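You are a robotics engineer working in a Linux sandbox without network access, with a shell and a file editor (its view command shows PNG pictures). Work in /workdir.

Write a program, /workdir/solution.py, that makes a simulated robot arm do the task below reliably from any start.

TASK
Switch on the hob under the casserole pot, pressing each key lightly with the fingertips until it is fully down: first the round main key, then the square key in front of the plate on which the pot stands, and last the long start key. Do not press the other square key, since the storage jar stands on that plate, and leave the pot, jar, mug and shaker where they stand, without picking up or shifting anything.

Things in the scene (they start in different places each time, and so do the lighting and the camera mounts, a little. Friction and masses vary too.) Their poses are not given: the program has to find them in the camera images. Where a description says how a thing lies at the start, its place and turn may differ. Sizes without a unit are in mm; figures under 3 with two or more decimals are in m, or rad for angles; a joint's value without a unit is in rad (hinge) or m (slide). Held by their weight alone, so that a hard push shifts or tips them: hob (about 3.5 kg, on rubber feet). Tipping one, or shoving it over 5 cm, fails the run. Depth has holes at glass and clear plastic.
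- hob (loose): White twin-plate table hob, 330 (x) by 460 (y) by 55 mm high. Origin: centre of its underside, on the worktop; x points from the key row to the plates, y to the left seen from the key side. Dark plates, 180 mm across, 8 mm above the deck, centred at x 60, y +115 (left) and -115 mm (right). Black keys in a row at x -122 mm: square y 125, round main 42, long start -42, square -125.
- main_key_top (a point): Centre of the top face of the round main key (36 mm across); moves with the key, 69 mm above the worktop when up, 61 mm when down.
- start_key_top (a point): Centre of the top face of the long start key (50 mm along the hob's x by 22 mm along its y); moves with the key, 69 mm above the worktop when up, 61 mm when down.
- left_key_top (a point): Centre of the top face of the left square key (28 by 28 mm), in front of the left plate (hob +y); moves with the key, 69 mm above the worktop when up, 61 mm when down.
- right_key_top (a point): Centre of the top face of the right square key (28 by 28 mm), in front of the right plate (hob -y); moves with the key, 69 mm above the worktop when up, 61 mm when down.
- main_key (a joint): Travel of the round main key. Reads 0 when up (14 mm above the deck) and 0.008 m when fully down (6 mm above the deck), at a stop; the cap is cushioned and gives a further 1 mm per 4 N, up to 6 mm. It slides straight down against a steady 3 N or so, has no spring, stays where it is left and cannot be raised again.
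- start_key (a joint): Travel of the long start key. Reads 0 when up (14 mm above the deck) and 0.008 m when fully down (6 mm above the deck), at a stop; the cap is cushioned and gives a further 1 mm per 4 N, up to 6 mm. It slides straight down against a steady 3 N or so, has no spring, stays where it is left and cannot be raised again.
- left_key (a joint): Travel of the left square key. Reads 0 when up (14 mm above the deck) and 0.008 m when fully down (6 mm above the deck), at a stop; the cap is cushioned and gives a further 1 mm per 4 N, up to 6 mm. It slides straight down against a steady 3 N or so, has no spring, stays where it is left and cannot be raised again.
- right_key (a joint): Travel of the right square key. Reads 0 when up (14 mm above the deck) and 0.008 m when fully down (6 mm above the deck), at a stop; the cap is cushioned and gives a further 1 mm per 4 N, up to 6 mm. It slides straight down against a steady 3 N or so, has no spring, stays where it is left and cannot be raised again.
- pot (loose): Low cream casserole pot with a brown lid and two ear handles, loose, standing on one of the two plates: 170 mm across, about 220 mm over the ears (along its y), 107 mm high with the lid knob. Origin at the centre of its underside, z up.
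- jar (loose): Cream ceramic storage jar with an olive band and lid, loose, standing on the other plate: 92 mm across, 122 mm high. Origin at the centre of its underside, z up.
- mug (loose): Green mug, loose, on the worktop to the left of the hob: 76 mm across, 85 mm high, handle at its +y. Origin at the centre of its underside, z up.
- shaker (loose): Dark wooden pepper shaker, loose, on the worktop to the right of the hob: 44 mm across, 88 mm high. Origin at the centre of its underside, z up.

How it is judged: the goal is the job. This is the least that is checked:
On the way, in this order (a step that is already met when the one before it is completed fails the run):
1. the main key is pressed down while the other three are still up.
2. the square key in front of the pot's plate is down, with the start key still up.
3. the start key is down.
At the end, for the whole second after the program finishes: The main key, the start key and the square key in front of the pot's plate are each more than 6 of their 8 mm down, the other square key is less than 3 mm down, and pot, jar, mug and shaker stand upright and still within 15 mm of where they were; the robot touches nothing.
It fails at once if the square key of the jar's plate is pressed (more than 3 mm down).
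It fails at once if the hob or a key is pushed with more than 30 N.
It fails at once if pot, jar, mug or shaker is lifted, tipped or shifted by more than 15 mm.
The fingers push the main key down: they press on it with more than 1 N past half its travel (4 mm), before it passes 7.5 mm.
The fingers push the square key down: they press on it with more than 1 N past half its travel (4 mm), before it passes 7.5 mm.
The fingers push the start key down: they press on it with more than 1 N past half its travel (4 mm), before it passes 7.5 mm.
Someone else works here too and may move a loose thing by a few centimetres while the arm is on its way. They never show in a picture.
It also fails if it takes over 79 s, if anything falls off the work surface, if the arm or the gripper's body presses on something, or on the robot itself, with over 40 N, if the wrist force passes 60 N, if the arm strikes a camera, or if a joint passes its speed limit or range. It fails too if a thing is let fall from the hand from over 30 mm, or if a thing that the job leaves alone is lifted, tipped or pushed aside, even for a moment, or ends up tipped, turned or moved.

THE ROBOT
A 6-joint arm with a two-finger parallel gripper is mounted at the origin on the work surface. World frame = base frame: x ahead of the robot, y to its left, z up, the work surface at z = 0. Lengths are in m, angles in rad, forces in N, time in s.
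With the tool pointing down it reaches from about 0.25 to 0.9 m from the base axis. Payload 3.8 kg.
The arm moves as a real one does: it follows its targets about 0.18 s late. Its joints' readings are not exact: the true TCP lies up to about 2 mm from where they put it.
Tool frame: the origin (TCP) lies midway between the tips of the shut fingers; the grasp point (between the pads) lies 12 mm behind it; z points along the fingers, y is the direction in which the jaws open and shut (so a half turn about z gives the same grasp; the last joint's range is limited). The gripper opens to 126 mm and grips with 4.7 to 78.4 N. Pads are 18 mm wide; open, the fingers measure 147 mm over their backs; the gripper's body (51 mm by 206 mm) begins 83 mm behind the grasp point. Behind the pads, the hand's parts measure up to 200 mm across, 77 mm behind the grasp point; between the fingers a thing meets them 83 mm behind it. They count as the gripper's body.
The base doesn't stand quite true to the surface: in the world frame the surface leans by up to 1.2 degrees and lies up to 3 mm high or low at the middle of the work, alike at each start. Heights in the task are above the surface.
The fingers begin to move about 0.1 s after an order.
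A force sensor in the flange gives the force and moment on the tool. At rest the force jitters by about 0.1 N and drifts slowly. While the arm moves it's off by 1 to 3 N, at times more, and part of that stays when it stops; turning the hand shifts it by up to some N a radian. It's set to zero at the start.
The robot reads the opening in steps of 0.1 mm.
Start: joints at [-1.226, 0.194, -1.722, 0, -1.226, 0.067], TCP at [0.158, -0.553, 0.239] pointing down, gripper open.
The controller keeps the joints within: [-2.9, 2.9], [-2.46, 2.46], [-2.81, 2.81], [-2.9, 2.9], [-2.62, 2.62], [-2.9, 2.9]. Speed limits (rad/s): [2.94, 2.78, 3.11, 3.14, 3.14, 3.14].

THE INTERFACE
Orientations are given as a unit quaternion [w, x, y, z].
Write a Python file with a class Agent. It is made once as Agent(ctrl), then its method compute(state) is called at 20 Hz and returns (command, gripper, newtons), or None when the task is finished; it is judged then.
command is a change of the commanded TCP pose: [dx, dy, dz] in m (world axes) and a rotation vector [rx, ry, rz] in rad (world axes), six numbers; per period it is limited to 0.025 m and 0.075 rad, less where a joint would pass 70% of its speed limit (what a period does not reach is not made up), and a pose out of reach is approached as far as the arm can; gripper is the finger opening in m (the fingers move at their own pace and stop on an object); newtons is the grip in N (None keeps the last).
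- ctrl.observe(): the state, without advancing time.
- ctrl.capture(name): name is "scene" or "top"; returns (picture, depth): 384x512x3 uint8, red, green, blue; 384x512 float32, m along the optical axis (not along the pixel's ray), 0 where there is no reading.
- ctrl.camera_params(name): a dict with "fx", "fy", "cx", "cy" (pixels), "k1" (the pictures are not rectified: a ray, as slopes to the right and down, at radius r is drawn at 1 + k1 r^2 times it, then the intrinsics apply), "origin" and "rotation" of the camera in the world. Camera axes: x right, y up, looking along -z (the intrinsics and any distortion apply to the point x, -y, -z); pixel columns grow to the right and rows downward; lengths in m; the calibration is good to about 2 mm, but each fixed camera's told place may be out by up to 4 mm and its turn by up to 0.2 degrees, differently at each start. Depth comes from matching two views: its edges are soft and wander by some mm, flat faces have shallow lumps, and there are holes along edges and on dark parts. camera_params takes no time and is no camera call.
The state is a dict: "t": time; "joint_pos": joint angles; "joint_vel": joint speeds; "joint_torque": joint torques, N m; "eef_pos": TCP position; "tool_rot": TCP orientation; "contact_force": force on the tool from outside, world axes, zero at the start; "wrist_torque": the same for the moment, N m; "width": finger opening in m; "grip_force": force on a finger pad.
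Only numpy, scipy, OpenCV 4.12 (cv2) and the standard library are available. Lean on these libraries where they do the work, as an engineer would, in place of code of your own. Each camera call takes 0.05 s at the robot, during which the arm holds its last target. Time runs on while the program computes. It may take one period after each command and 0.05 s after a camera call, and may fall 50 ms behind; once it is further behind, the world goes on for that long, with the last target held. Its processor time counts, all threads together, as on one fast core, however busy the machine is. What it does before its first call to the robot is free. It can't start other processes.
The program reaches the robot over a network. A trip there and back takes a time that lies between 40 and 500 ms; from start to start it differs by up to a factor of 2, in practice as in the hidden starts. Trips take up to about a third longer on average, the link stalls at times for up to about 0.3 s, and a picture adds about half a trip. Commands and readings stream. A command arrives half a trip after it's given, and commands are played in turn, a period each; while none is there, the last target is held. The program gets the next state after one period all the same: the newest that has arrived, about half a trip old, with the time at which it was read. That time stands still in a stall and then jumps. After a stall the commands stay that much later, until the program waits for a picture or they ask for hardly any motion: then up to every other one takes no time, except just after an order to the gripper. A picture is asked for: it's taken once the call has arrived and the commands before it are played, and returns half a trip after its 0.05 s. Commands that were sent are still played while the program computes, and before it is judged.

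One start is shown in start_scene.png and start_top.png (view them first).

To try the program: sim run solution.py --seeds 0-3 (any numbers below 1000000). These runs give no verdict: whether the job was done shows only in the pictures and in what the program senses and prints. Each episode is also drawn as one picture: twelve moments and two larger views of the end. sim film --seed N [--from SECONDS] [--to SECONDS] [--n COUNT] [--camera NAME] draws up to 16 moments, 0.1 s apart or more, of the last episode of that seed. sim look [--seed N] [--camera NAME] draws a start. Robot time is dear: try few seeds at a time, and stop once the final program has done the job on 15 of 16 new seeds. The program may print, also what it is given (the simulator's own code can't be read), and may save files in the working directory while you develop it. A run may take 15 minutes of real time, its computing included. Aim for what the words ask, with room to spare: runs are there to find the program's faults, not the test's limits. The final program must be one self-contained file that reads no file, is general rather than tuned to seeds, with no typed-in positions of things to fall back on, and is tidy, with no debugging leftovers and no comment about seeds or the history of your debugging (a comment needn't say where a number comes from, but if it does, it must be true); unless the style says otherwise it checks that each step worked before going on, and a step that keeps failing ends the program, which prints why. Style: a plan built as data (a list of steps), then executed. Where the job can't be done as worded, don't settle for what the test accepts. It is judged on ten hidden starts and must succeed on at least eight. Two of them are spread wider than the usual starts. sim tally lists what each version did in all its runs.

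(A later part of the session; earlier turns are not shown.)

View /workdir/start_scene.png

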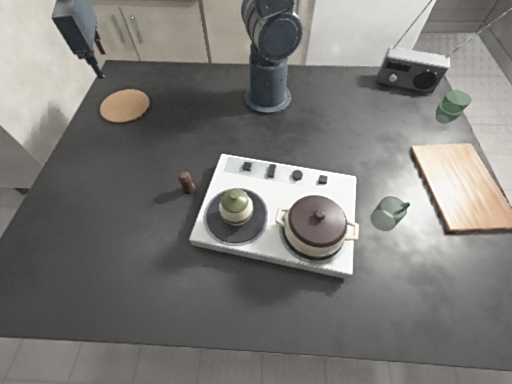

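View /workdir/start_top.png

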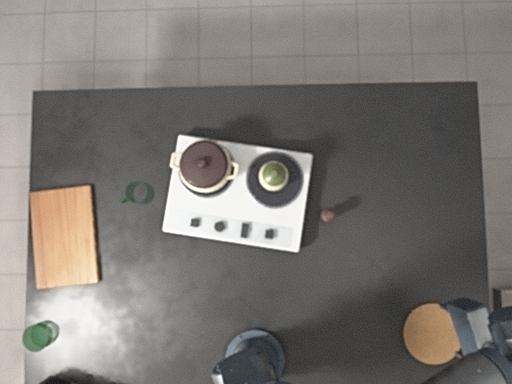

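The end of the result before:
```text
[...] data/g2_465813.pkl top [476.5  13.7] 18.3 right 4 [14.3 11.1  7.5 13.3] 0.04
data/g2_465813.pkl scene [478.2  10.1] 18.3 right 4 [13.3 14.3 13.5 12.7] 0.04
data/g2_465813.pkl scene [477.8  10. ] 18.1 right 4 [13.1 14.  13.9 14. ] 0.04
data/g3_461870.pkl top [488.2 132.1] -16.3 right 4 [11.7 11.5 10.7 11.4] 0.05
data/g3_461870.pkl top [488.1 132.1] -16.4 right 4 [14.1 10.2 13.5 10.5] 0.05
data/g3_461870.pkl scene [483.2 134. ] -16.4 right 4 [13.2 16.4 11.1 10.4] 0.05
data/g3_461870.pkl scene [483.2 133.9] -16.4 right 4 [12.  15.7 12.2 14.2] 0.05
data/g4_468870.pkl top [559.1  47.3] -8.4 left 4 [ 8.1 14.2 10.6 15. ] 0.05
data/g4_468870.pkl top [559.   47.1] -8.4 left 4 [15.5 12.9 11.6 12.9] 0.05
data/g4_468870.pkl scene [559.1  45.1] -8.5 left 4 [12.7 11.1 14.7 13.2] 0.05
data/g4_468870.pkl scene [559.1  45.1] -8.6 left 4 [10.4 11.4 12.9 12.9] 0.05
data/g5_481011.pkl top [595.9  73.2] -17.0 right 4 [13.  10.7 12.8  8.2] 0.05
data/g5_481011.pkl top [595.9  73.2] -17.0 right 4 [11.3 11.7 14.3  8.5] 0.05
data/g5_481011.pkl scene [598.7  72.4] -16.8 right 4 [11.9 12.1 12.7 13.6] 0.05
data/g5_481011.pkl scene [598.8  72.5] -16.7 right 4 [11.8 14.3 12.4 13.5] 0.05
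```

```bash
cd /workdir; cat solution.py wrap.txt > dev.py; sim run dev.py --seeds 0-1; ls pics
```

```text
seed 0: ran (74.3 s, 0.12 s of it while the program computed)
  peaks (forces smoothed over 0.04 s; joint_speed as a share of its limit): {'wrist_N': 13.13, 'joint_speed': 0.2}
  printed:
    press main, attempt 1: the stop of the main key was not felt
    main [np.float64(13.0), np.float64(5.1), np.float64(11.4), np.float64(14.1)]
    right [np.float64(12.6), np.float64(4.9), np.float64(12.8), np.float64(6.3)]
    start [np.float64(13.8), np.float64(4.6), np.float64(5.4), np.float64(6.4)]
    Hob switched on under the pot (right plate).
    /workdir/data/r464093.pkl
seed 1: ran (54.22 s, 0.06 s of it while the program computed)
  peaks (forces smoothed over 0.04 s; joint_speed as a share of its limit): {'wrist_N': 13.32, 'joint_speed': 0.2}
  printed:
    main [np.float64(12.7), np.float64(5.6), np.float64(11.9), np.float64(13.6)]
    right [np.float64(13.3), np.float64(5.4), np.float64(13.6), np.float64(6.2)]
    start [np.float64(14.1), np.float64(8.2), np.float64(6.1), np.float64(5.6)]
    Hob switched on under the pot (right plate).
    /workdir/data/r465813.pkl
seed 0 drawn, picture: /workdir/pics/film_8_0.png
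seed 1 drawn, picture: /workdir/pics/film_8_1.png
2 run
film_8_0.png
film_8_1.png
```

View /workdir/pics/film_8_0.png

```bash
cd /workdir; cat > lg.py <<'E'
import pickle,sys,numpy as np
np.set_printoptions(precision=1,suppress=True,linewidth=160)
log,caps=pickle.load(open(sys.argv[1],'rb'));a,b,k=map(float,sys.argv[2:5])
for st,c,tg,h in log[::int(k)]:
    if a<=st['t']<=b: print('%.2f'%st['t'],st['eef_pos']*1e3,tg*1e3,st['contact_force'],'%.3f'%abs(st['joint_vel']).max(), h and '%.1f %.1f h%.1f'%(*h[0]*1e3,1e3*(st['eef_pos'][2]-st['eef_pos'][:2]@h[2][:2]-h[2][2])))
E
python3 lg.py data/r464093.pkl 0 48 4
```

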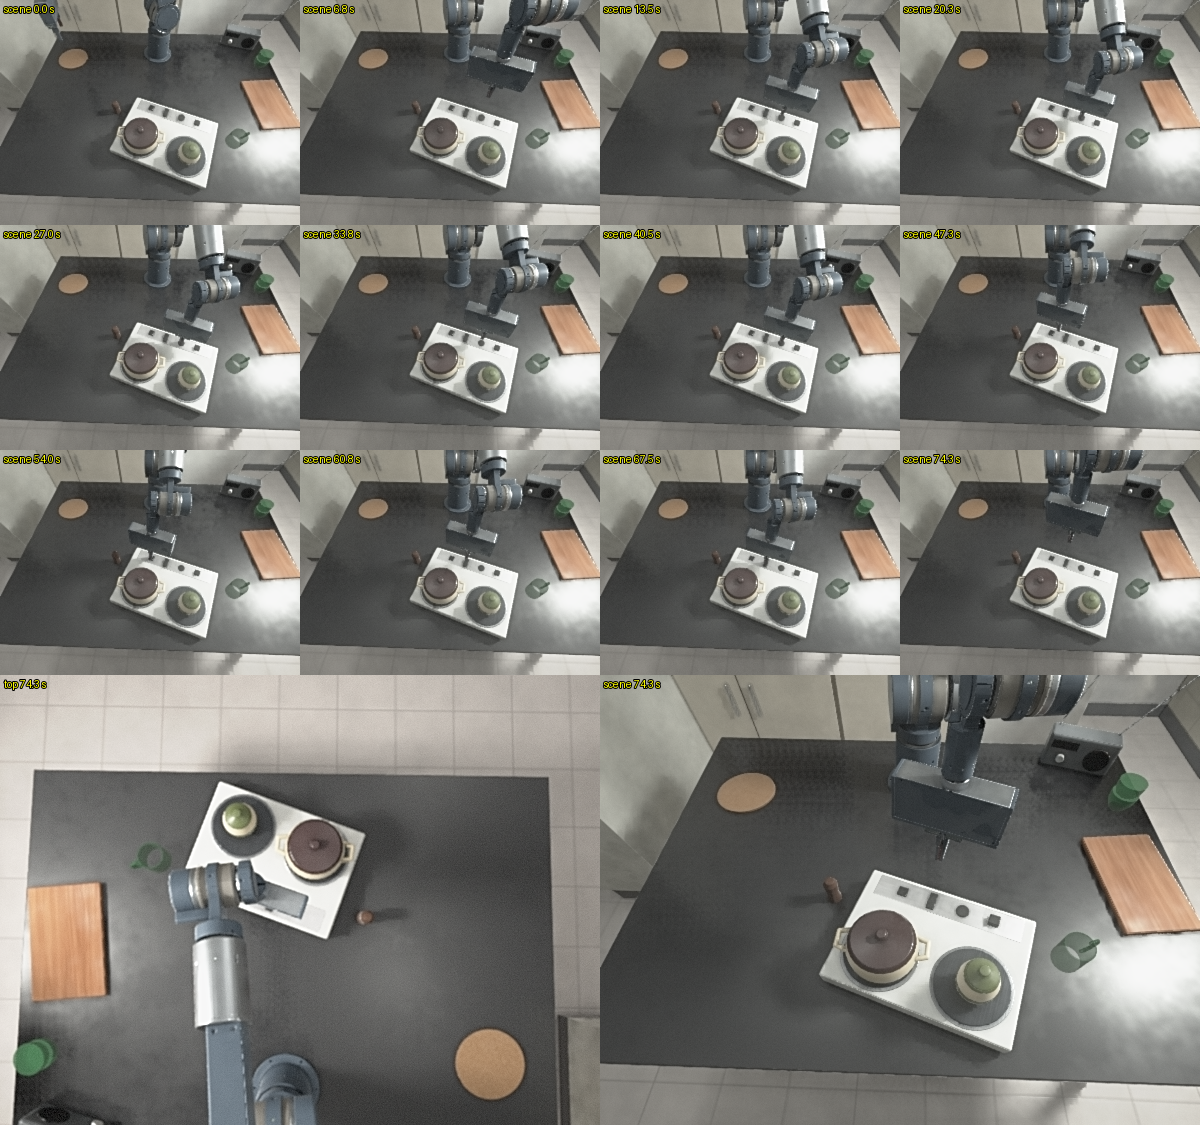

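```text
0.00 [ 157.4 -552.2  237.4] [ 157.4 -552.2  237.4] [0. 0. 0.] 0.002 None
1.00 [ 157.4 -552.2  237.4] [ 159.5 -548.8  237.5] [ 0.1 -0.  -0.1] 0.002 672.5 42.3 h241.7
1.18 [ 157.4 -552.2  237.4] [ 165.6 -538.9  237.6] [ 0.2 -0.3 -0.1] 0.002 672.5 42.3 h241.7
1.38 [ 157.5 -552.3  238.4] [ 175.2 -523.2  237.8] [-0.4  0.6 -0.7] 0.035 672.5 42.3 h242.7
1.61 [ 162.1 -543.8  239.2] [ 188.1 -502.2  238. ] [-0.1  1.   0. ] 0.102 672.5 42.3 h243.4
1.80 [ 169.4 -533.1  238.9] [ 203.9 -476.5  238.4] [-1.  -0.2 -0.5] 0.131 672.5 42.3 h242.9
2.01 [ 181.1 -514.5  239. ] [ 222.2 -446.7  238.7] [-0.7 -0.5 -0. ] 0.183 672.5 42.3 h242.8
2.20 [ 194.8 -492.5  239.4] [ 242.6 -413.4  239.1] [-2.8  0.  -0.2] 0.235 672.5 42.3 h242.8
2.41 [ 212.4 -464.   239.8] [ 264.8 -377.2  239.6] [-0.8 -0.1 -0.7] 0.296 672.5 42.3 h242.7
2.57 [ 227.5 -439.5  240.1] [ 288.5 -338.6  240.1] [-1.5 -0.3  0.4] 0.345 672.5 42.3 h242.7
2.78 [ 250.2 -402.9  240.6] [ 313.3 -298.3  240.6] [-0.6  0.2 -2.4] 0.409 672.5 42.3 h242.7
3.00 [ 275.3 -363.5  241.1] [ 338.7 -256.8  241.1] [-3.5 -2.3  0.2] 0.474 672.5 42.3 h242.6
3.20 [ 299.8 -325.7  241.7] [ 364.6 -214.7  241.6] [-4.  -0.8 -0.5] 0.501 672.5 42.3 h242.6
3.41 [ 326.2 -284.6  242.2] [ 390.4 -172.6  242.1] [-5.2 -0.6  0.1] 0.564 672.5 42.3 h242.5
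3.60 [ 350.7 -244.4  242.7] [ 415.9 -131.1  242.6] [-5.5 -0.5 -2.1] 0.582 672.5 42.3 h242.5
3.81 [ 376.9 -199.9  243. ] [440.6 -90.7 243.1] [-3.9 -0.9 -1.4] 0.575 672.5 42.3 h242.1
3.99 [ 397.3 -160.3  243.3] [464.3 -52.2 243.6] [-5.9  1.   0.7] 0.551 672.5 42.3 h241.7
4.21 [ 424.2 -115.7  244.3] [486.5 -15.9 244.1] [-4.2 -1.1  0.2] 0.504 672.5 42.3 h242.1
4.41 [447.8 -76.  244.9] [507.   17.4 244.5] [-7.4  0.7 -0.1] 0.446 672.5 42.3 h242.1
4.62 [471.4 -36.8 245.6] [525.3  47.2 244.9] [-6.9 -1.9 -0.4] 0.387 672.5 42.3 h242.2
4.80 [491.3  -4.5 246.2] [541.   72.8 245.2] [-7.4 -1.8 -1. ] 0.330 672.5 42.3 h242.3
5.02 [514.   30.3 246.9] [553.9  93.8 245.4] [-6.5 -2.3 -0.4] 0.265 672.5 42.3 h242.5
5.21 [531.9  57.2 246.6] [563.6 109.6 245.6] [-7.3 -3.  -1. ] 0.236 672.5 42.3 h241.7
5.42 [547.   81.9 246.2] [569.6 119.4 245.8] [-8.6 -1.4 -1.6] 0.195 672.5 42.3 h241.0
5.61 [558.1  99.9 246.5] [571.7 122.9 245.8] [-8.  -1.4  0.2] 0.155 672.5 42.3 h241.0
5.78 [565.4 112.  246.6] [571.7 122.9 245.8] [-7.8 -3.   0.2] 0.109 672.5 42.3 h241.0
6.00 [570.6 120.5 246.7] [571.7 122.9 245.8] [-7.4 -1.  -0. ] 0.043 672.5 42.3 h241.0
6.22 [571.7 121.7 246.9] [571.7 122.9 245.8] [-8.2 -2.3 -0.6] 0.003 672.5 42.3 h241.1
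6.41 [571.9 121.8 247. ] [571.7 122.9 245.8] [-7.9 -2.1 -0.6] 0.002 672.5 42.3 h241.3
6.62 [572.  121.9 247.2] [571.7 122.9 245.8] [-8.2 -1.7 -0.4] 0.002 672.5 42.3 h241.4
6.81 [572.  122.  247.2] [571.7 122.9 245.8] [-8.1 -2.3 -0.6] 0.002 672.5 42.3 h241.4
6.97 [571.9 122.1 246.4] [571.7 122.9 245.8] [-8.8 -2.4 -0.1] 0.017 672.5 42.3 h240.6
7.20 [571.9 122.5 245.4] [571.7 122.9 245.8] [-8.4 -1.7 -0.2] 0.001 672.5 42.3 h239.6
7.42 [571.9 122.5 245.4] [571.7 122.9 245.8] [-8.6 -2.  -0.5] 0.002 672.5 42.3 h239.6
8.03 [571.9 122.5 245.4] [571.9 122.7 245.8] [-8.5 -2.3 -0.2] 0.002 672.8 42.2 h239.6
8.23 [571.9 122.5 245.4] [571.9 122.7 245.8] [-8. -2. -0.] 0.002 672.8 42.2 h239.6
8.46 [571.6 123.3 245.3] [571.9 122.7 245.8] [-8.2 -2.2  0.1] 0.004 672.8 42.2 h239.5
8.67 [571.6 123.5 245.3] [571.9 122.7 245.8] [-8.3 -2.7 -0.2] 0.002 672.8 42.2 h239.5
8.86 [571.5 123.5 245.3] [571.5 123.5 244.5] [-8.1 -2.5 -0.3] 0.002 672.8 42.2 h239.5
9.05 [572.  123.7 245.7] [571.6 123.4 228.8] [-8.8 -3.1 -0.3] 0.003 672.8 42.2 h239.9
9.26 [572.1 123.7 245.8] [571.7 123.3 199.3] [-9.  -2.9 -0.2] 0.002 672.8 42.2 h240.0
9.43 [573.1 124.  245.3] [571.8 123.  164.4] [-8.8 -2.3  1.6] 0.165 672.8 42.2 h239.5
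9.67 [572.5 123.8 216.4] [571.9 122.9 132.6] [-8.2 -3.4  1.4] 0.291 672.8 42.2 h210.6
9.87 [571.5 123.5 182.4] [571.9 122.7 112.7] [-8.9 -2.5 -0.6] 0.320 672.8 42.2 h176.5
10.06 [571.3 123.4 150.2] [571.9 122.7 109.8] [-7.2 -0.7  0. ] 0.300 672.8 42.2 h144.4
10.24 [571.2 123.4 124.9] [571.9 122.7 109.8] [-9.4 -0.9  0.4] 0.204 672.8 42.2 h119.1
10.44 [571.3 123.4 111.8] [571.9 122.7 109.8] [-8.5 -1.3 -0.4] 0.051 672.8 42.2 h106.0
10.67 [572.3 123.7 111.1] [571.9 122.7 109.8] [-7.8 -2.2  0.3] 0.005 672.8 42.2 h105.3
10.86 [572.4 123.7 111.1] [572.3 123.5 110.7] [-8.1 -2.1  0.4] 0.001 672.8 42.2 h105.3
11.06 [571.7 123.5 110.6] [571.9 122.7 109.8] [-7.8 -2.6 -0.4] 0.003 672.8 42.2 h104.7
11.27 [571.7 123.5 110.4] [571.9 122.7 109.8] [-8.5 -1.9 -0.2] 0.010 672.8 42.2 h104.6
11.47 [571.7 121.8 109.1] [571.9 122.7 109.8] [-8.5 -2.3 -1. ] 0.008 672.8 42.2 h103.3
11.64 [571.7 121.5 109. ] [571.9 122.7 109.8] [-8.6 -2.2  0.1] 0.003 672.8 42.2 h103.3
11.87 [571.8 121.4 109. ] [571.9 122.4 109.6] [-8.3 -2.2 -0.2] 0.002 672.8 42.2 h103.3
12.06 [571.2 121.2 108.6] [571.9 122.7 109.8] [-7.7 -2.  -0.6] 0.003 672.8 42.2 h102.8
12.26 [571.1 121.2 108.6] [571.9 122.7 109.8] [-7.7 -2.1 -0.5] 0.003 672.8 42.2 h102.8
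12.47 [571.1 121.2 108.6] [571.9 122.7 109.8] [-8.  -1.8 -0.4] 0.002 672.8 42.2 h102.8
12.67 [571.1 121.2 108.6] [571.9 122.7 109.8] [-8.3 -2.3 -0.4] 0.001 672.8 42.2 h102.8
13.32 [571.1 121.2 108.6] [571.3 121.3 106.1] [-8.1 -2.2 -0.7] 0.002 673.1 41.2 h102.8
13.50 [571.  121.9 108.6] [572.1 121.8  93.2] [-8.5 -1.7 -0.3] 0.007 673.1 41.2 h102.8
13.71 [571.5 122.4 108.6] [572.6 122.1  84.8] [-8.2 -2.4 -0.2] 0.039 673.1 41.2 h102.8
13.92 [576.6 123.9 107.3] [572.6 122.1  84.8] [-9.3 -3.1  0.1] 0.115 673.1 41.2 h101.5
14.10 [576.1 124.4  94.4] [572.6 122.1  84.8] [-8.5 -1.7  1.2] 0.095 673.1 41.2 h88.6
14.32 [573.5 123.8  86.6] [572.6 122.1  84.8] [-8.6 -2.   0.1] 0.012 673.1 41.2 h80.8
14.52 [573.8 123.9  86.6] [572.6 122.1  84.8] [-8.5 -2.3 -0. ] 0.001 673.1 41.2 h80.8
14.72 [573.8 124.   86.6] [572.8 122.4  85.1] [-8.1 -2.6  0.1] 0.002 673.1 41.2 h80.8
14.92 [573.1 123.7  86.1] [572.6 122.1  84.8] [-7.8 -2.8 -0.2] 0.002 673.1 41.2 h80.3
15.12 [572.8 123.7  85.6] [572.6 122.1  84.8] [-8.5 -2.   0.4] 0.015 673.1 41.2 h79.8
15.28 [571.5 123.3  83.9] [572.6 122.1  84.8] [-7.8 -2.3 -0.2] 0.003 673.1 41.2 h78.1
15.52 [571.4 123.3  83.8] [572.6 122.1  84.8] [-8.2 -2.9  0. ] 0.001 673.1 41.2 h78.0
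15.70 [571.4 123.3  83.8] [572.3 122.4  84.5] [-8.1 -2.5  0. ] 0.001 673.1 41.2 h78.0
15.91 [571.4 123.3  83.8] [572.6 122.1  84.8] [-8.1 -2.1 -0.2] 0.002 673.1 41.2 h78.0
16.12 [571.5 123.   83.8] [572.6 122.1  84.8] [-7.9 -2.2 -0.5] 0.012 673.1 41.2 h78.0
16.32 [571.8 121.5  83.8] [572.6 122.1  84.8] [-8.6 -2.   0.1] 0.008 673.1 41.2 h78.1
16.50 [571.9 121.2  83.8] [572.6 122.1  84.8] [-8.3 -2.  -0.2] 0.027 673.1 41.2 h78.1
16.72 [572.1 120.6  83.9] [572.1 120.7  83.9] [-8.5 -1.4 -0. ] 0.002 673.1 41.2 h78.2
16.88 [572.1 120.6  84. ] [572.1 120.7  83.4] [-8.2 -1.6 -0.4] 0.002 673.1 41.2 h78.2
17.10 [572.2 120.5  84. ] [572.1 120.7  82.4] [-8.1 -1.6 -0.2] 0.001 673.1 41.2 h78.2
17.31 [572.2 120.5  84. ] [572.1 120.7  81.4] [-8.5 -2.  -0.4] 0.001 673.1 41.2 h78.2
17.52 [572.8 120.7  84.4] [572.1 120.7  81.2] [-8.6 -2.7 -0.6] 0.002 673.1 41.2 h78.7
17.71 [573.7 120.9  84.4] [572.1 120.7  81.2] [-9.1 -2.5 -0.7] 0.011 673.1 41.2 h78.7
17.89 [574.2 121.1  84.4] [572.1 120.7  81.2] [-8.6 -1.4 -0.4] 0.003 673.1 41.2 h78.7
18.12 [574.4 121.1  84.4] [572.1 120.7  81.2] [-8.3 -1.7 -0.1] 0.001 673.1 41.2 h78.7
18.32 [574.  121.   83.4] [572.1 120.7  80.8] [-7.9 -2.8 -0.1] 0.011 673.1 41.2 h77.6
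18.52 [573.8 121.   82.9] [572.1 120.7  80.1] [-8.  -2.8  0.2] 0.001 673.1 41.2 h77.2
18.73 [573.8 121.   82.9] [572.1 120.7  80.1] [-8.2 -2.5  0.1] 0.003 673.1 41.2 h77.2
18.90 [574.3 121.1  82.6] [572.1 120.7  79.8] [-7.6 -2.9 -0.4] 0.010 673.1 41.2 h76.8
19.11 [574.2 121.1  81.9] [572.1 120.7  79.1] [-7.6 -3.   0.1] 0.002 673.1 41.2 h76.2
19.32 [573.5 120.9  81.5] [572.1 120.7  78.7] [-8.2 -2.5 -0.7] 0.013 673.1 41.2 h75.8
19.48 [573.4 120.8  81.1] [572.1 120.7  78.3] [-8.2 -2.  -0.6] 0.020 673.1 41.2 h75.3
19.72 [573.3 120.8  80.2] [572.1 120.7  77.5] [-8.3 -2.   0.6] 0.009 673.1 41.2 h74.5
19.88 [573.4 120.8  79.8] [572.1 120.7  77.1] [-8.6 -2.2  0.1] 0.004 673.1 41.2 h74.1
20.11 [573.  120.7  79.2] [572.1 120.7  76.4] [-7.7 -2.3  0.2] 0.009 673.1 41.2 h73.4
20.31 [573.  120.7  78.4] [572.1 120.7  75.6] [-8.3 -1.8 -0.2] 0.005 673.1 41.2 h72.7
20.52 [573.1 120.8  78.1] [572.1 120.7  75.3] [-8.  -2.4 -0. ] 0.008 673.1 41.2 h72.3
20.73 [573.4 120.8  77.4] [572.1 120.7  74.7] [-8.  -1.8 -0.4] 0.008 673.1 41.2 h71.7
20.92 [573.4 120.8  76.8] [572.1 120.7  74.1] [-8.7 -2.  -0.5] 0.012 673.1 41.2 h71.1
21.12 [572.9 120.7  76.1] [572.1 120.7  73.3] [-8.3 -2.1  0.1] 0.008 673.1 41.2 h70.3
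21.32 [573.1 120.8  75.5] [572.1 120.7  72.8] [-8.1 -2.  -0. ] 0.007 673.1 41.2 h69.8
21.52 [573.4 120.8  75. ] [572.1 120.7  72.2] [-8.3 -1.2 -0.1] 0.007 673.1 41.2 h69.3
21.73 [573.4 120.9  74.4] [572.1 120.7  71.7] [-7.8 -1.8  0.1] 0.009 673.1 41.2 h68.7
21.91 [572.9 120.7  73.6] [572.1 120.7  70.8] [-7.9 -2.   0.4] 0.005 673.1 41.2 h67.9
22.12 [573.1 120.7  73.2] [572.1 120.7  70.4] [-7.9 -2.1  0.2] 0.007 673.1 41.2 h67.4
22.15 [573.1 120.8  73.1] [572.1 120.7  70.3] [-8.5 -1.7 -0.1] 0.006 673.1 41.2 h67.3
22.52 [573.4 120.9  72.1] [572.1 120.7  69.3] [-8.  -1.7 -0.1] 0.003 673.1 41.2 h66.4
22.70 [573.  120.7  71.6] [572.1 120.7  68.8] [-8.  -1.9 -0.5] 0.007 673.1 41.2 h65.8
22.89 [573.  120.7  71. ] [572.1 120.7  68.2] [-7.6 -1.3  0.2] 0.006 673.1 41.2 h65.2
23.10 [573.2 120.8  70.4] [572.1 120.7  67.6] [-8.1 -2.2  0.1] 0.006 673.1 41.2 h64.6
23.32 [573.4 120.8  69.8] [572.1 120.7  67. ] [-8.5 -2.  -0.1] 0.002 673.1 41.2 h64.1
23.48 [573.4 120.9  69.4] [572.1 120.7  66.7] [-7.9 -1.8  0.1] 0.010 673.1 41.2 h63.7
23.71 [572.9 120.7  68.4] [572.1 120.7  65.7] [-8.6 -2.8 -0.1] 0.006 673.1 41.2 h62.6
23.91 [573.  120.7  68. ] [572.1 120.7  65.3] [-7.9 -2.8 -0.2] 0.002 673.1 41.2 h62.3
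24.06 [573.2 120.8  67.7] [572.1 120.7  64.9] [-8.5 -2.6 -0.4] 0.007 673.1 41.2 h62.0
24.32 [573.2 120.8  66.9] [572.1 120.7  64.7] [-9.8 -2.9  2.8] 0.005 673.1 41.2 h61.2
24.48 [573.2 120.8  66.5] [572.1 120.7  63.7] [-9.  -2.2  1.9] 0.006 673.1 41.2 h60.8
24.72 [573.2 120.8  66.2] [572.1 120.7  63.4] [-10.   -2.    2.3] 0.004 673.1 41.2 h60.4
24.89 [573.2 120.8  65.6] [572.1 120.7  62.8] [-10.4  -1.6   2.2] 0.008 673.1 41.2 h59.9
25.12 [573.2 120.8  64.7] [572.1 120.7  62. ] [-9.4 -1.8  2.2] 0.006 673.1 41.2 h59.0
25.32 [573.2 120.8  64.4] [572.1 120.7  61.6] [-9.6 -1.3  2.3] 0.004 673.1 41.2 h58.6
25.52 [573.2 120.8  63.7] [572.1 120.7  61. ] [-10.3  -1.2   2.4] 0.008 673.1 41.2 h58.0
25.69 [573.2 120.8  63. ] [572.1 120.7  60.4] [-9.8 -1.   3.1] 0.010 673.1 41.2 h57.3
25.93 [573.1 120.8  62.5] [572.1 120.7  59.9] [-9.8 -1.1  3.3] 0.004 673.1 41.2 h56.8
26.09 [573.2 120.8  62. ] [572.1 120.7  59.3] [-10.2  -1.2   3.2] 0.004 673.1 41.2 h56.2
26.29 [573.5 120.5  61.6] [572.1 120.7  58.8] [-10.2  -0.7   2. ] 0.004 673.1 41.2 h55.9
26.52 [573.5 120.5  61. ] [572.1 120.7  58.2] [-9.4 -0.2  2.5] 0.006 673.1 41.2 h55.3
26.69 [573.5 120.5  60.5] [572.1 120.7  57.7] [-9.4 -0.1  2.3] 0.005 673.1 41.2 h54.7
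26.92 [573.5 120.5  59.9] [572.1 120.7  57.2] [-9.8 -0.6  2.2] 0.004 673.1 41.2 h54.2
26.92 [573.5 120.5  59.9] [572.1 120.7  57.2] [-9.8 -0.6  2.2] 0.004 673.1 41.2 h54.2
27.32 [573.4 120.5  58.9] [572.1 120.7  56.2] [-7.8  0.7  2.9] 0.003 673.1 41.2 h53.2
27.52 [573.4 120.5  58.7] [572.1 120.7  56.2] [-8.2  0.9  4.2] 0.004 673.1 41.2 h52.9
27.72 [573.5 120.5  58.2] [572.1 120.7  56.1] [-9.4  1.   5.4] 0.006 673.1 41.2 h52.5
27.90 [573.5 120.5  57.9] [572.1 120.7  56.1] [-10.5   0.8   7.2] 0.002 673.1 41.2 h52.1
28.10 [573.5 120.5  57.9] [572.1 120.7  56.1] [-10.4   0.9   7.3] 0.001 673.1 41.2 h52.1
28.32 [573.5 120.5  57.9] [572.1 120.7  56.1] [-10.8   1.2   6.9] 0.001 673.1 41.2 h52.1
28.42 [573.5 120.5  57.9] [572.1 120.7  56.1] [-10.9   1.2   7.5] 0.001 673.1 41.2 h52.1
28.71 [573.5 120.5  57.9] [572.1 120.7  56.1] [-10.6   0.9   6.9] 0.002 673.1 41.2 h52.1
28.90 [573.5 120.5  57.9] [572.1 120.8  59.1] [-10.6   0.7   7.3] 0.002 673.1 41.2 h52.1
29.10 [573.5 120.5  57.9] [572.3 121.3  77.2] [-10.8   0.9   7.3] 0.002 673.1 41.2 h52.1
29.32 [573.5 120.5  57.9] [572.5 121.8  99.1] [-10.4   0.6   7.5] 0.001 673.1 41.2 h52.1
29.52 [570.7 119.7  60.8] [572.6 122.1 109.8] [-9.5 -0.4 -1.2] 0.245 673.1 41.2 h55.1
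29.70 [569.9 119.5  82. ] [572.6 122.1 109.8] [-7.5 -2.4 -2.2] 0.208 673.1 41.2 h76.3
29.93 [574.8 120.8 107.3] [572.6 122.1 109.8] [-7.5 -1.9 -0.5] 0.093 673.1 41.2 h101.6
30.10 [574.  120.6 110.4] [572.6 122.1 109.8] [-8.1 -2.7  0. ] 0.016 673.1 41.2 h104.6
30.15 [573.8 120.5 110.4] [572.6 122.1 109.8] [-8.2 -2.4  0.1] 0.012 673.1 41.2 h104.7
30.49 [573.9 121.3 110.8] [572.6 122.1 109.8] [-7.5 -1.9  0.2] 0.008 673.1 41.2 h105.1
30.71 [573.8 122.2 110.9] [572.9 122.1 110.1] [-8.1 -2.1 -0.1] 0.001 673.1 41.2 h105.1
30.91 [573.8 122.3 110.9] [572.6 122.1 109.8] [-8.3 -2.1  0.3] 0.002 673.1 41.2 h105.1
31.11 [573.8 122.3 110.9] [572.6 122.1 109.8] [-8.  -2.3  0.1] 0.002 673.1 41.2 h105.1
31.32 [573.6 122.7 110.8] [572.6 122.1 109.8] [-7.7 -2.   0.1] 0.001 673.1 41.2 h105.0
31.50 [573.6 122.7 110.8] [572.6 122.1 109.8] [-7.6 -2.1 -0.2] 0.002 673.1 41.2 h105.0
31.72 [573.8 122.8 111.3] [572.6 122.1 109.8] [-7.7 -1.8 -0.3] 0.008 673.1 41.2 h105.5
31.82 [573.9 122.8 111.5] [572.6 122.1 109.8] [-7.6 -2.2  0.1] 0.001 673.1 41.2 h105.7
32.09 [572.8 122.5 110.7] [572.6 122.1 109.8] [-7.9 -2.1 -0.4] 0.006 673.1 41.2 h105.0
32.33 [572.3 122.3 110.4] [572.6 122.1 109.8] [-8.3 -2.3 -0.2] 0.010 673.1 41.2 h104.6
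32.50 [571.4 122.1 109.8] [572.6 122.1 109.8] [-8.4 -1.6 -0.3] 0.003 673.1 41.2 h104.0
32.73 [571.4 122.1 109.7] [572.3 122.1 109.8] [-8.1 -2.3 -0.2] 0.001 673.1 41.2 h104.0
32.88 [571.4 122.1 109.7] [572.6 122.1 109.8] [-8.2 -2.3 -0.3] 0.003 673.1 41.2 h104.0
33.11 [571.4 122.1 109.7] [572.6 122.1 109.8] [-8.7 -2.2  0.2] 0.004 673.1 41.2 h104.0
33.33 [570.7 121.9 107.8] [572.6 122.1 109.8] [-7.2 -1.9 -0.1] 0.009 673.1 41.2 h102.0
33.50 [570.6 121.9 107.3] [572.6 122.1 109.8] [-7.6 -1.9  0.3] 0.002 673.1 41.2 h101.6
33.72 [570.6 121.9 107.3] [572.3 122.1 109.4] [-7.4 -1.8  0.1] 0.002 673.1 41.2 h101.6
33.92 [570.8 121.4 107.4] [572.6 122.1 109.8] [-7.9 -1.9  0.8] 0.002 673.1 41.2 h101.6
34.11 [572.  121.7 108.3] [572.6 122.1 109.8] [-8.4 -1.8  0.5] 0.017 673.1 41.2 h102.5
34.32 [573.4 122.1 109.2] [572.6 122.1 109.8] [-8.  -2.3 -0.7] 0.002 673.1 41.2 h103.5
34.52 [573.5 121.7 109.3] [572.6 122.1 109.8] [-8.2 -2.4  0.3] 0.001 673.1 41.2 h103.6
35.18 [573.8 121.8 110.1] [573.4 121.8 106.8] [-8.6 -2.   0. ] 0.016 673.1 41.3 h104.3
35.36 [574.  121.9 110.7] [572.9 122.   93.4] [-8.5 -2.4 -0.1] 0.003 673.1 41.3 h105.0
35.56 [575.  122.1 110.7] [572.5 122.1  84.8] [-8.4 -3.   0.1] 0.047 673.1 41.3 h105.0
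35.77 [579.8 123.5 108.3] [572.5 122.1  84.8] [-7.6 -2.6  0.2] 0.117 673.1 41.3 h102.5
35.98 [574.8 122.1  90.9] [572.5 122.1  84.8] [-7.8 -2.8 -0.3] 0.071 673.1 41.3 h85.1
36.15 [573.8 121.8  86.8] [572.5 122.1  84.8] [-8.2 -2.   0.2] 0.012 673.1 41.3 h81.0
36.35 [574.1 121.9  86.8] [572.5 122.1  84.8] [-7.9 -2.3 -0. ] 0.002 673.1 41.3 h81.0
36.58 [573.9 122.5  86.7] [572.9 122.2  85.3] [-8.  -1.7 -0.1] 0.004 673.1 41.3 h80.9
36.74 [573.1 122.5  86.2] [572.5 122.1  84.8] [-8.6 -1.9 -0.4] 0.004 673.1 41.3 h80.4
36.97 [573.1 121.8  86. ] [572.5 122.1  84.8] [-7.7 -1.9  0.3] 0.011 673.1 41.3 h80.3
37.17 [572.4 121.7  84.3] [572.5 122.1  84.8] [-7.9 -2.6  0.3] 0.005 673.1 41.3 h78.5
37.36 [572.4 121.8  84.2] [572.5 122.1  84.8] [-7.7 -2.6  0.4] 0.002 673.1 41.3 h78.4
37.56 [572.4 121.8  84.2] [572.4 121.8  84.2] [-7.8 -2.4  0.6] 0.002 673.1 41.3 h78.4
37.77 [572.4 121.8  84.2] [572.4 121.8  83.9] [-7.9 -2.7  0.5] 0.001 673.1 41.3 h78.4
37.98 [571.8 121.6  83.8] [572.4 121.8  82.9] [-7.9 -2.5 -0.2] 0.004 673.1 41.3 h78.0
38.17 [571.8 121.6  83.8] [572.4 121.8  81.9] [-8.  -2.6 -0.1] 0.002 673.1 41.3 h78.0
38.38 [571.8 121.6  83.8] [572.4 121.8  81. ] [-7.9 -2.5 -0.3] 0.003 673.1 41.3 h78.0
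38.58 [571.4 121.5  82.8] [572.4 121.8  80.4] [-8.  -2.1  0.1] 0.015 673.1 41.3 h77.1
38.78 [571.5 121.5  81.4] [572.4 121.8  79.4] [-7.6 -2.5 -0.1] 0.013 673.1 41.3 h75.7
38.96 [571.6 121.5  80.8] [572.4 121.8  78.4] [-7.3 -1.6  0.2] 0.008 673.1 41.3 h75.1
39.17 [572.1 121.7  80.2] [572.4 121.8  77.4] [-8.6 -1.  -0. ] 0.011 673.1 41.3 h74.4
39.38 [572.1 121.7  79.1] [572.4 121.8  76.6] [-8.4 -1.3  0.4] 0.011 673.1 41.3 h73.3
39.58 [571.8 121.6  77.9] [572.4 121.8  75.6] [-7.7 -1.5 -0.3] 0.011 673.1 41.3 h72.1
39.77 [572.1 121.7  77.2] [572.4 121.8  74.6] [-8.4 -1.9  0.4] 0.008 673.1 41.3 h71.5
39.98 [572.3 121.7  76.4] [572.4 121.8  73.7] [-8.  -1.9 -0.2] 0.011 673.1 41.3 h70.6
40.17 [571.8 121.6  75.1] [572.4 121.8  72.7] [-8.  -1.7  0.3] 0.010 673.1 41.3 h69.3
40.35 [572.  121.7  74.4] [572.4 121.8  71.7] [-7.9 -2.3 -0.2] 0.007 673.1 41.3 h68.6
40.58 [572.4 121.7  73.6] [572.4 121.8  70.8] [-7.5 -1.4  0.6] 0.010 673.1 41.3 h67.8
40.76 [571.7 121.6  72.3] [572.4 121.8  69.8] [-8.3 -1.8  0.2] 0.009 673.1 41.3 h66.5
40.96 [572.  121.6  71.5] [572.4 121.8  68.8] [-8.4 -2.   0.5] 0.010 673.1 41.3 h65.7
41.15 [572.3 121.7  70.8] [572.4 121.8  68. ] [-8.5 -1.7  0.5] 0.010 673.1 41.3 h65.0
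41.38 [571.7 121.6  69.3] [572.4 121.8  67. ] [-8.3 -2.1 -0.1] 0.010 673.1 41.3 h63.6
41.58 [572.  121.6  68.5] [572.4 121.8  66. ] [-8.5 -1.8 -0.4] 0.010 673.1 41.3 h62.7
41.76 [572.2 121.7  67.8] [572.4 121.8  65. ] [-8.3 -1.4 -0.1] 0.009 673.1 41.3 h62.0
41.98 [571.8 121.6  66.5] [572.4 121.8  64.1] [-7.8 -2.4 -0.4] 0.008 673.1 41.3 h60.7
42.15 [571.9 121.6  65.6] [572.4 121.8  63.1] [-8.  -2.1 -0.2] 0.009 673.1 41.3 h59.9
42.38 [572.1 121.8  64.8] [572.4 121.8  62.1] [-7.9 -2.6  0.2] 0.011 673.1 41.3 h59.1
42.57 [572.1 122.3  64. ] [572.4 121.8  61.2] [-8.6 -2.8  0. ] 0.010 673.1 41.3 h58.2
42.77 [571.6 122.2  62.6] [572.4 121.8  60.2] [-7.5 -2.  -0. ] 0.009 673.1 41.3 h56.9
42.98 [571.9 122.3  61.8] [572.4 121.8  59.2] [-7.7 -2.   0.2] 0.008 673.1 41.3 h56.0
43.16 [572.2 122.3  61.1] [572.4 121.8  58.4] [-8.  -2.   0.1] 0.008 673.1 41.3 h55.4
43.38 [571.6 122.2  59.7] [572.4 121.8  57.4] [-8.1 -1.7  0.1] 0.013 673.1 41.3 h53.9
43.56 [571.7 122.2  59. ] [572.4 121.8  56.4] [-9.5 -1.4  3. ] 0.007 673.1 41.3 h53.3
43.77 [571.7 122.2  58.2] [572.4 121.8  56.1] [-11.7  -1.9   6.2] 0.008 673.1 41.3 h52.5
43.88 [571.8 122.2  57.9] [572.4 121.8  56. ] [-12.2  -2.3   7.2] 0.006 673.1 41.3 h52.1
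44.16 [571.7 122.2  56.9] [572.4 121.8  66.7] [-12.5  -2.   10.7] 0.001 673.1 41.3 h51.1
44.37 [571.8 122.2  56.8] [572.5 122.   88.6] [-12.8  -1.9  10.9] 0.001 673.1 41.3 h51.0
44.57 [571.8 122.2  56.8] [572.5 122.1 106.8] [-12.9  -1.8  11. ] 0.002 673.1 41.3 h51.0
44.76 [567.  120.9  64.7] [572.5 122.1 109.8] [-9.1 -2.9 -2. ] 0.235 673.1 41.3 h58.9
44.98 [571.4 122.1  94.4] [572.5 122.1 109.8] [-7.4 -2.7 -0. ] 0.183 673.1 41.3 h88.7
45.17 [572.7 122.5 108.5] [572.5 122.1 109.8] [-8.2 -2.6  0.5] 0.048 673.1 41.3 h102.7
45.34 [571.7 122.2 109. ] [572.5 122.1 109.8] [-8.5 -1.8 -0.6] 0.007 673.1 41.3 h103.3
46.07 [572.1 122.3 109.6] [570.4 119.3 109. ] [-8.5 -1.7 -0.6] 0.002 673.3 41.6 h103.8
46.25 [572.3 122.4 110. ] [563.4  99.4 108.8] [-8.2 -1.8 -0.5] 0.008 673.3 41.6 h104.2
46.48 [572.6 122.5 110.9] [551.9  66.9 108.4] [-8.4 -2.2 -1.3] 0.019 673.3 41.6 h105.1
46.67 [568.7 113.6 112.4] [538.8  29.7 107.9] [-8.4 -0.3 -0. ] 0.171 673.3 41.6 h106.7
46.87 [556.7  82.7 109.7] [526.7  -4.7 107.5] [-8.1  0.2 -0.9] 0.285 673.3 41.6 h104.6
47.07 [544.8  46.  109.3] [518.4 -28.4 107.2] [-9.  -2.5  0.6] 0.313 673.3 41.6 h104.8
47.27 [532.    9.6 108.8] [516.2 -34.7 107.1] [-8.6 -1.  -0.5] 0.301 673.3 41.6 h105.0
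47.47 [522.6 -18.3 108.5] [516.2 -34.7 107.1] [-8.8 -2.7 -0.7] 0.214 673.3 41.6 h105.1
47.66 [517.7 -32.4 108.1] [516.2 -34.7 107.1] [-8.7 -3.1 -0.1] 0.065 673.3 41.6 h104.9
47.85 [517.1 -34.1 107.9] [516.2 -34.7 107.1] [-8.3 -2.2 -0. ] 0.010 673.3 41.6 h104.8
```

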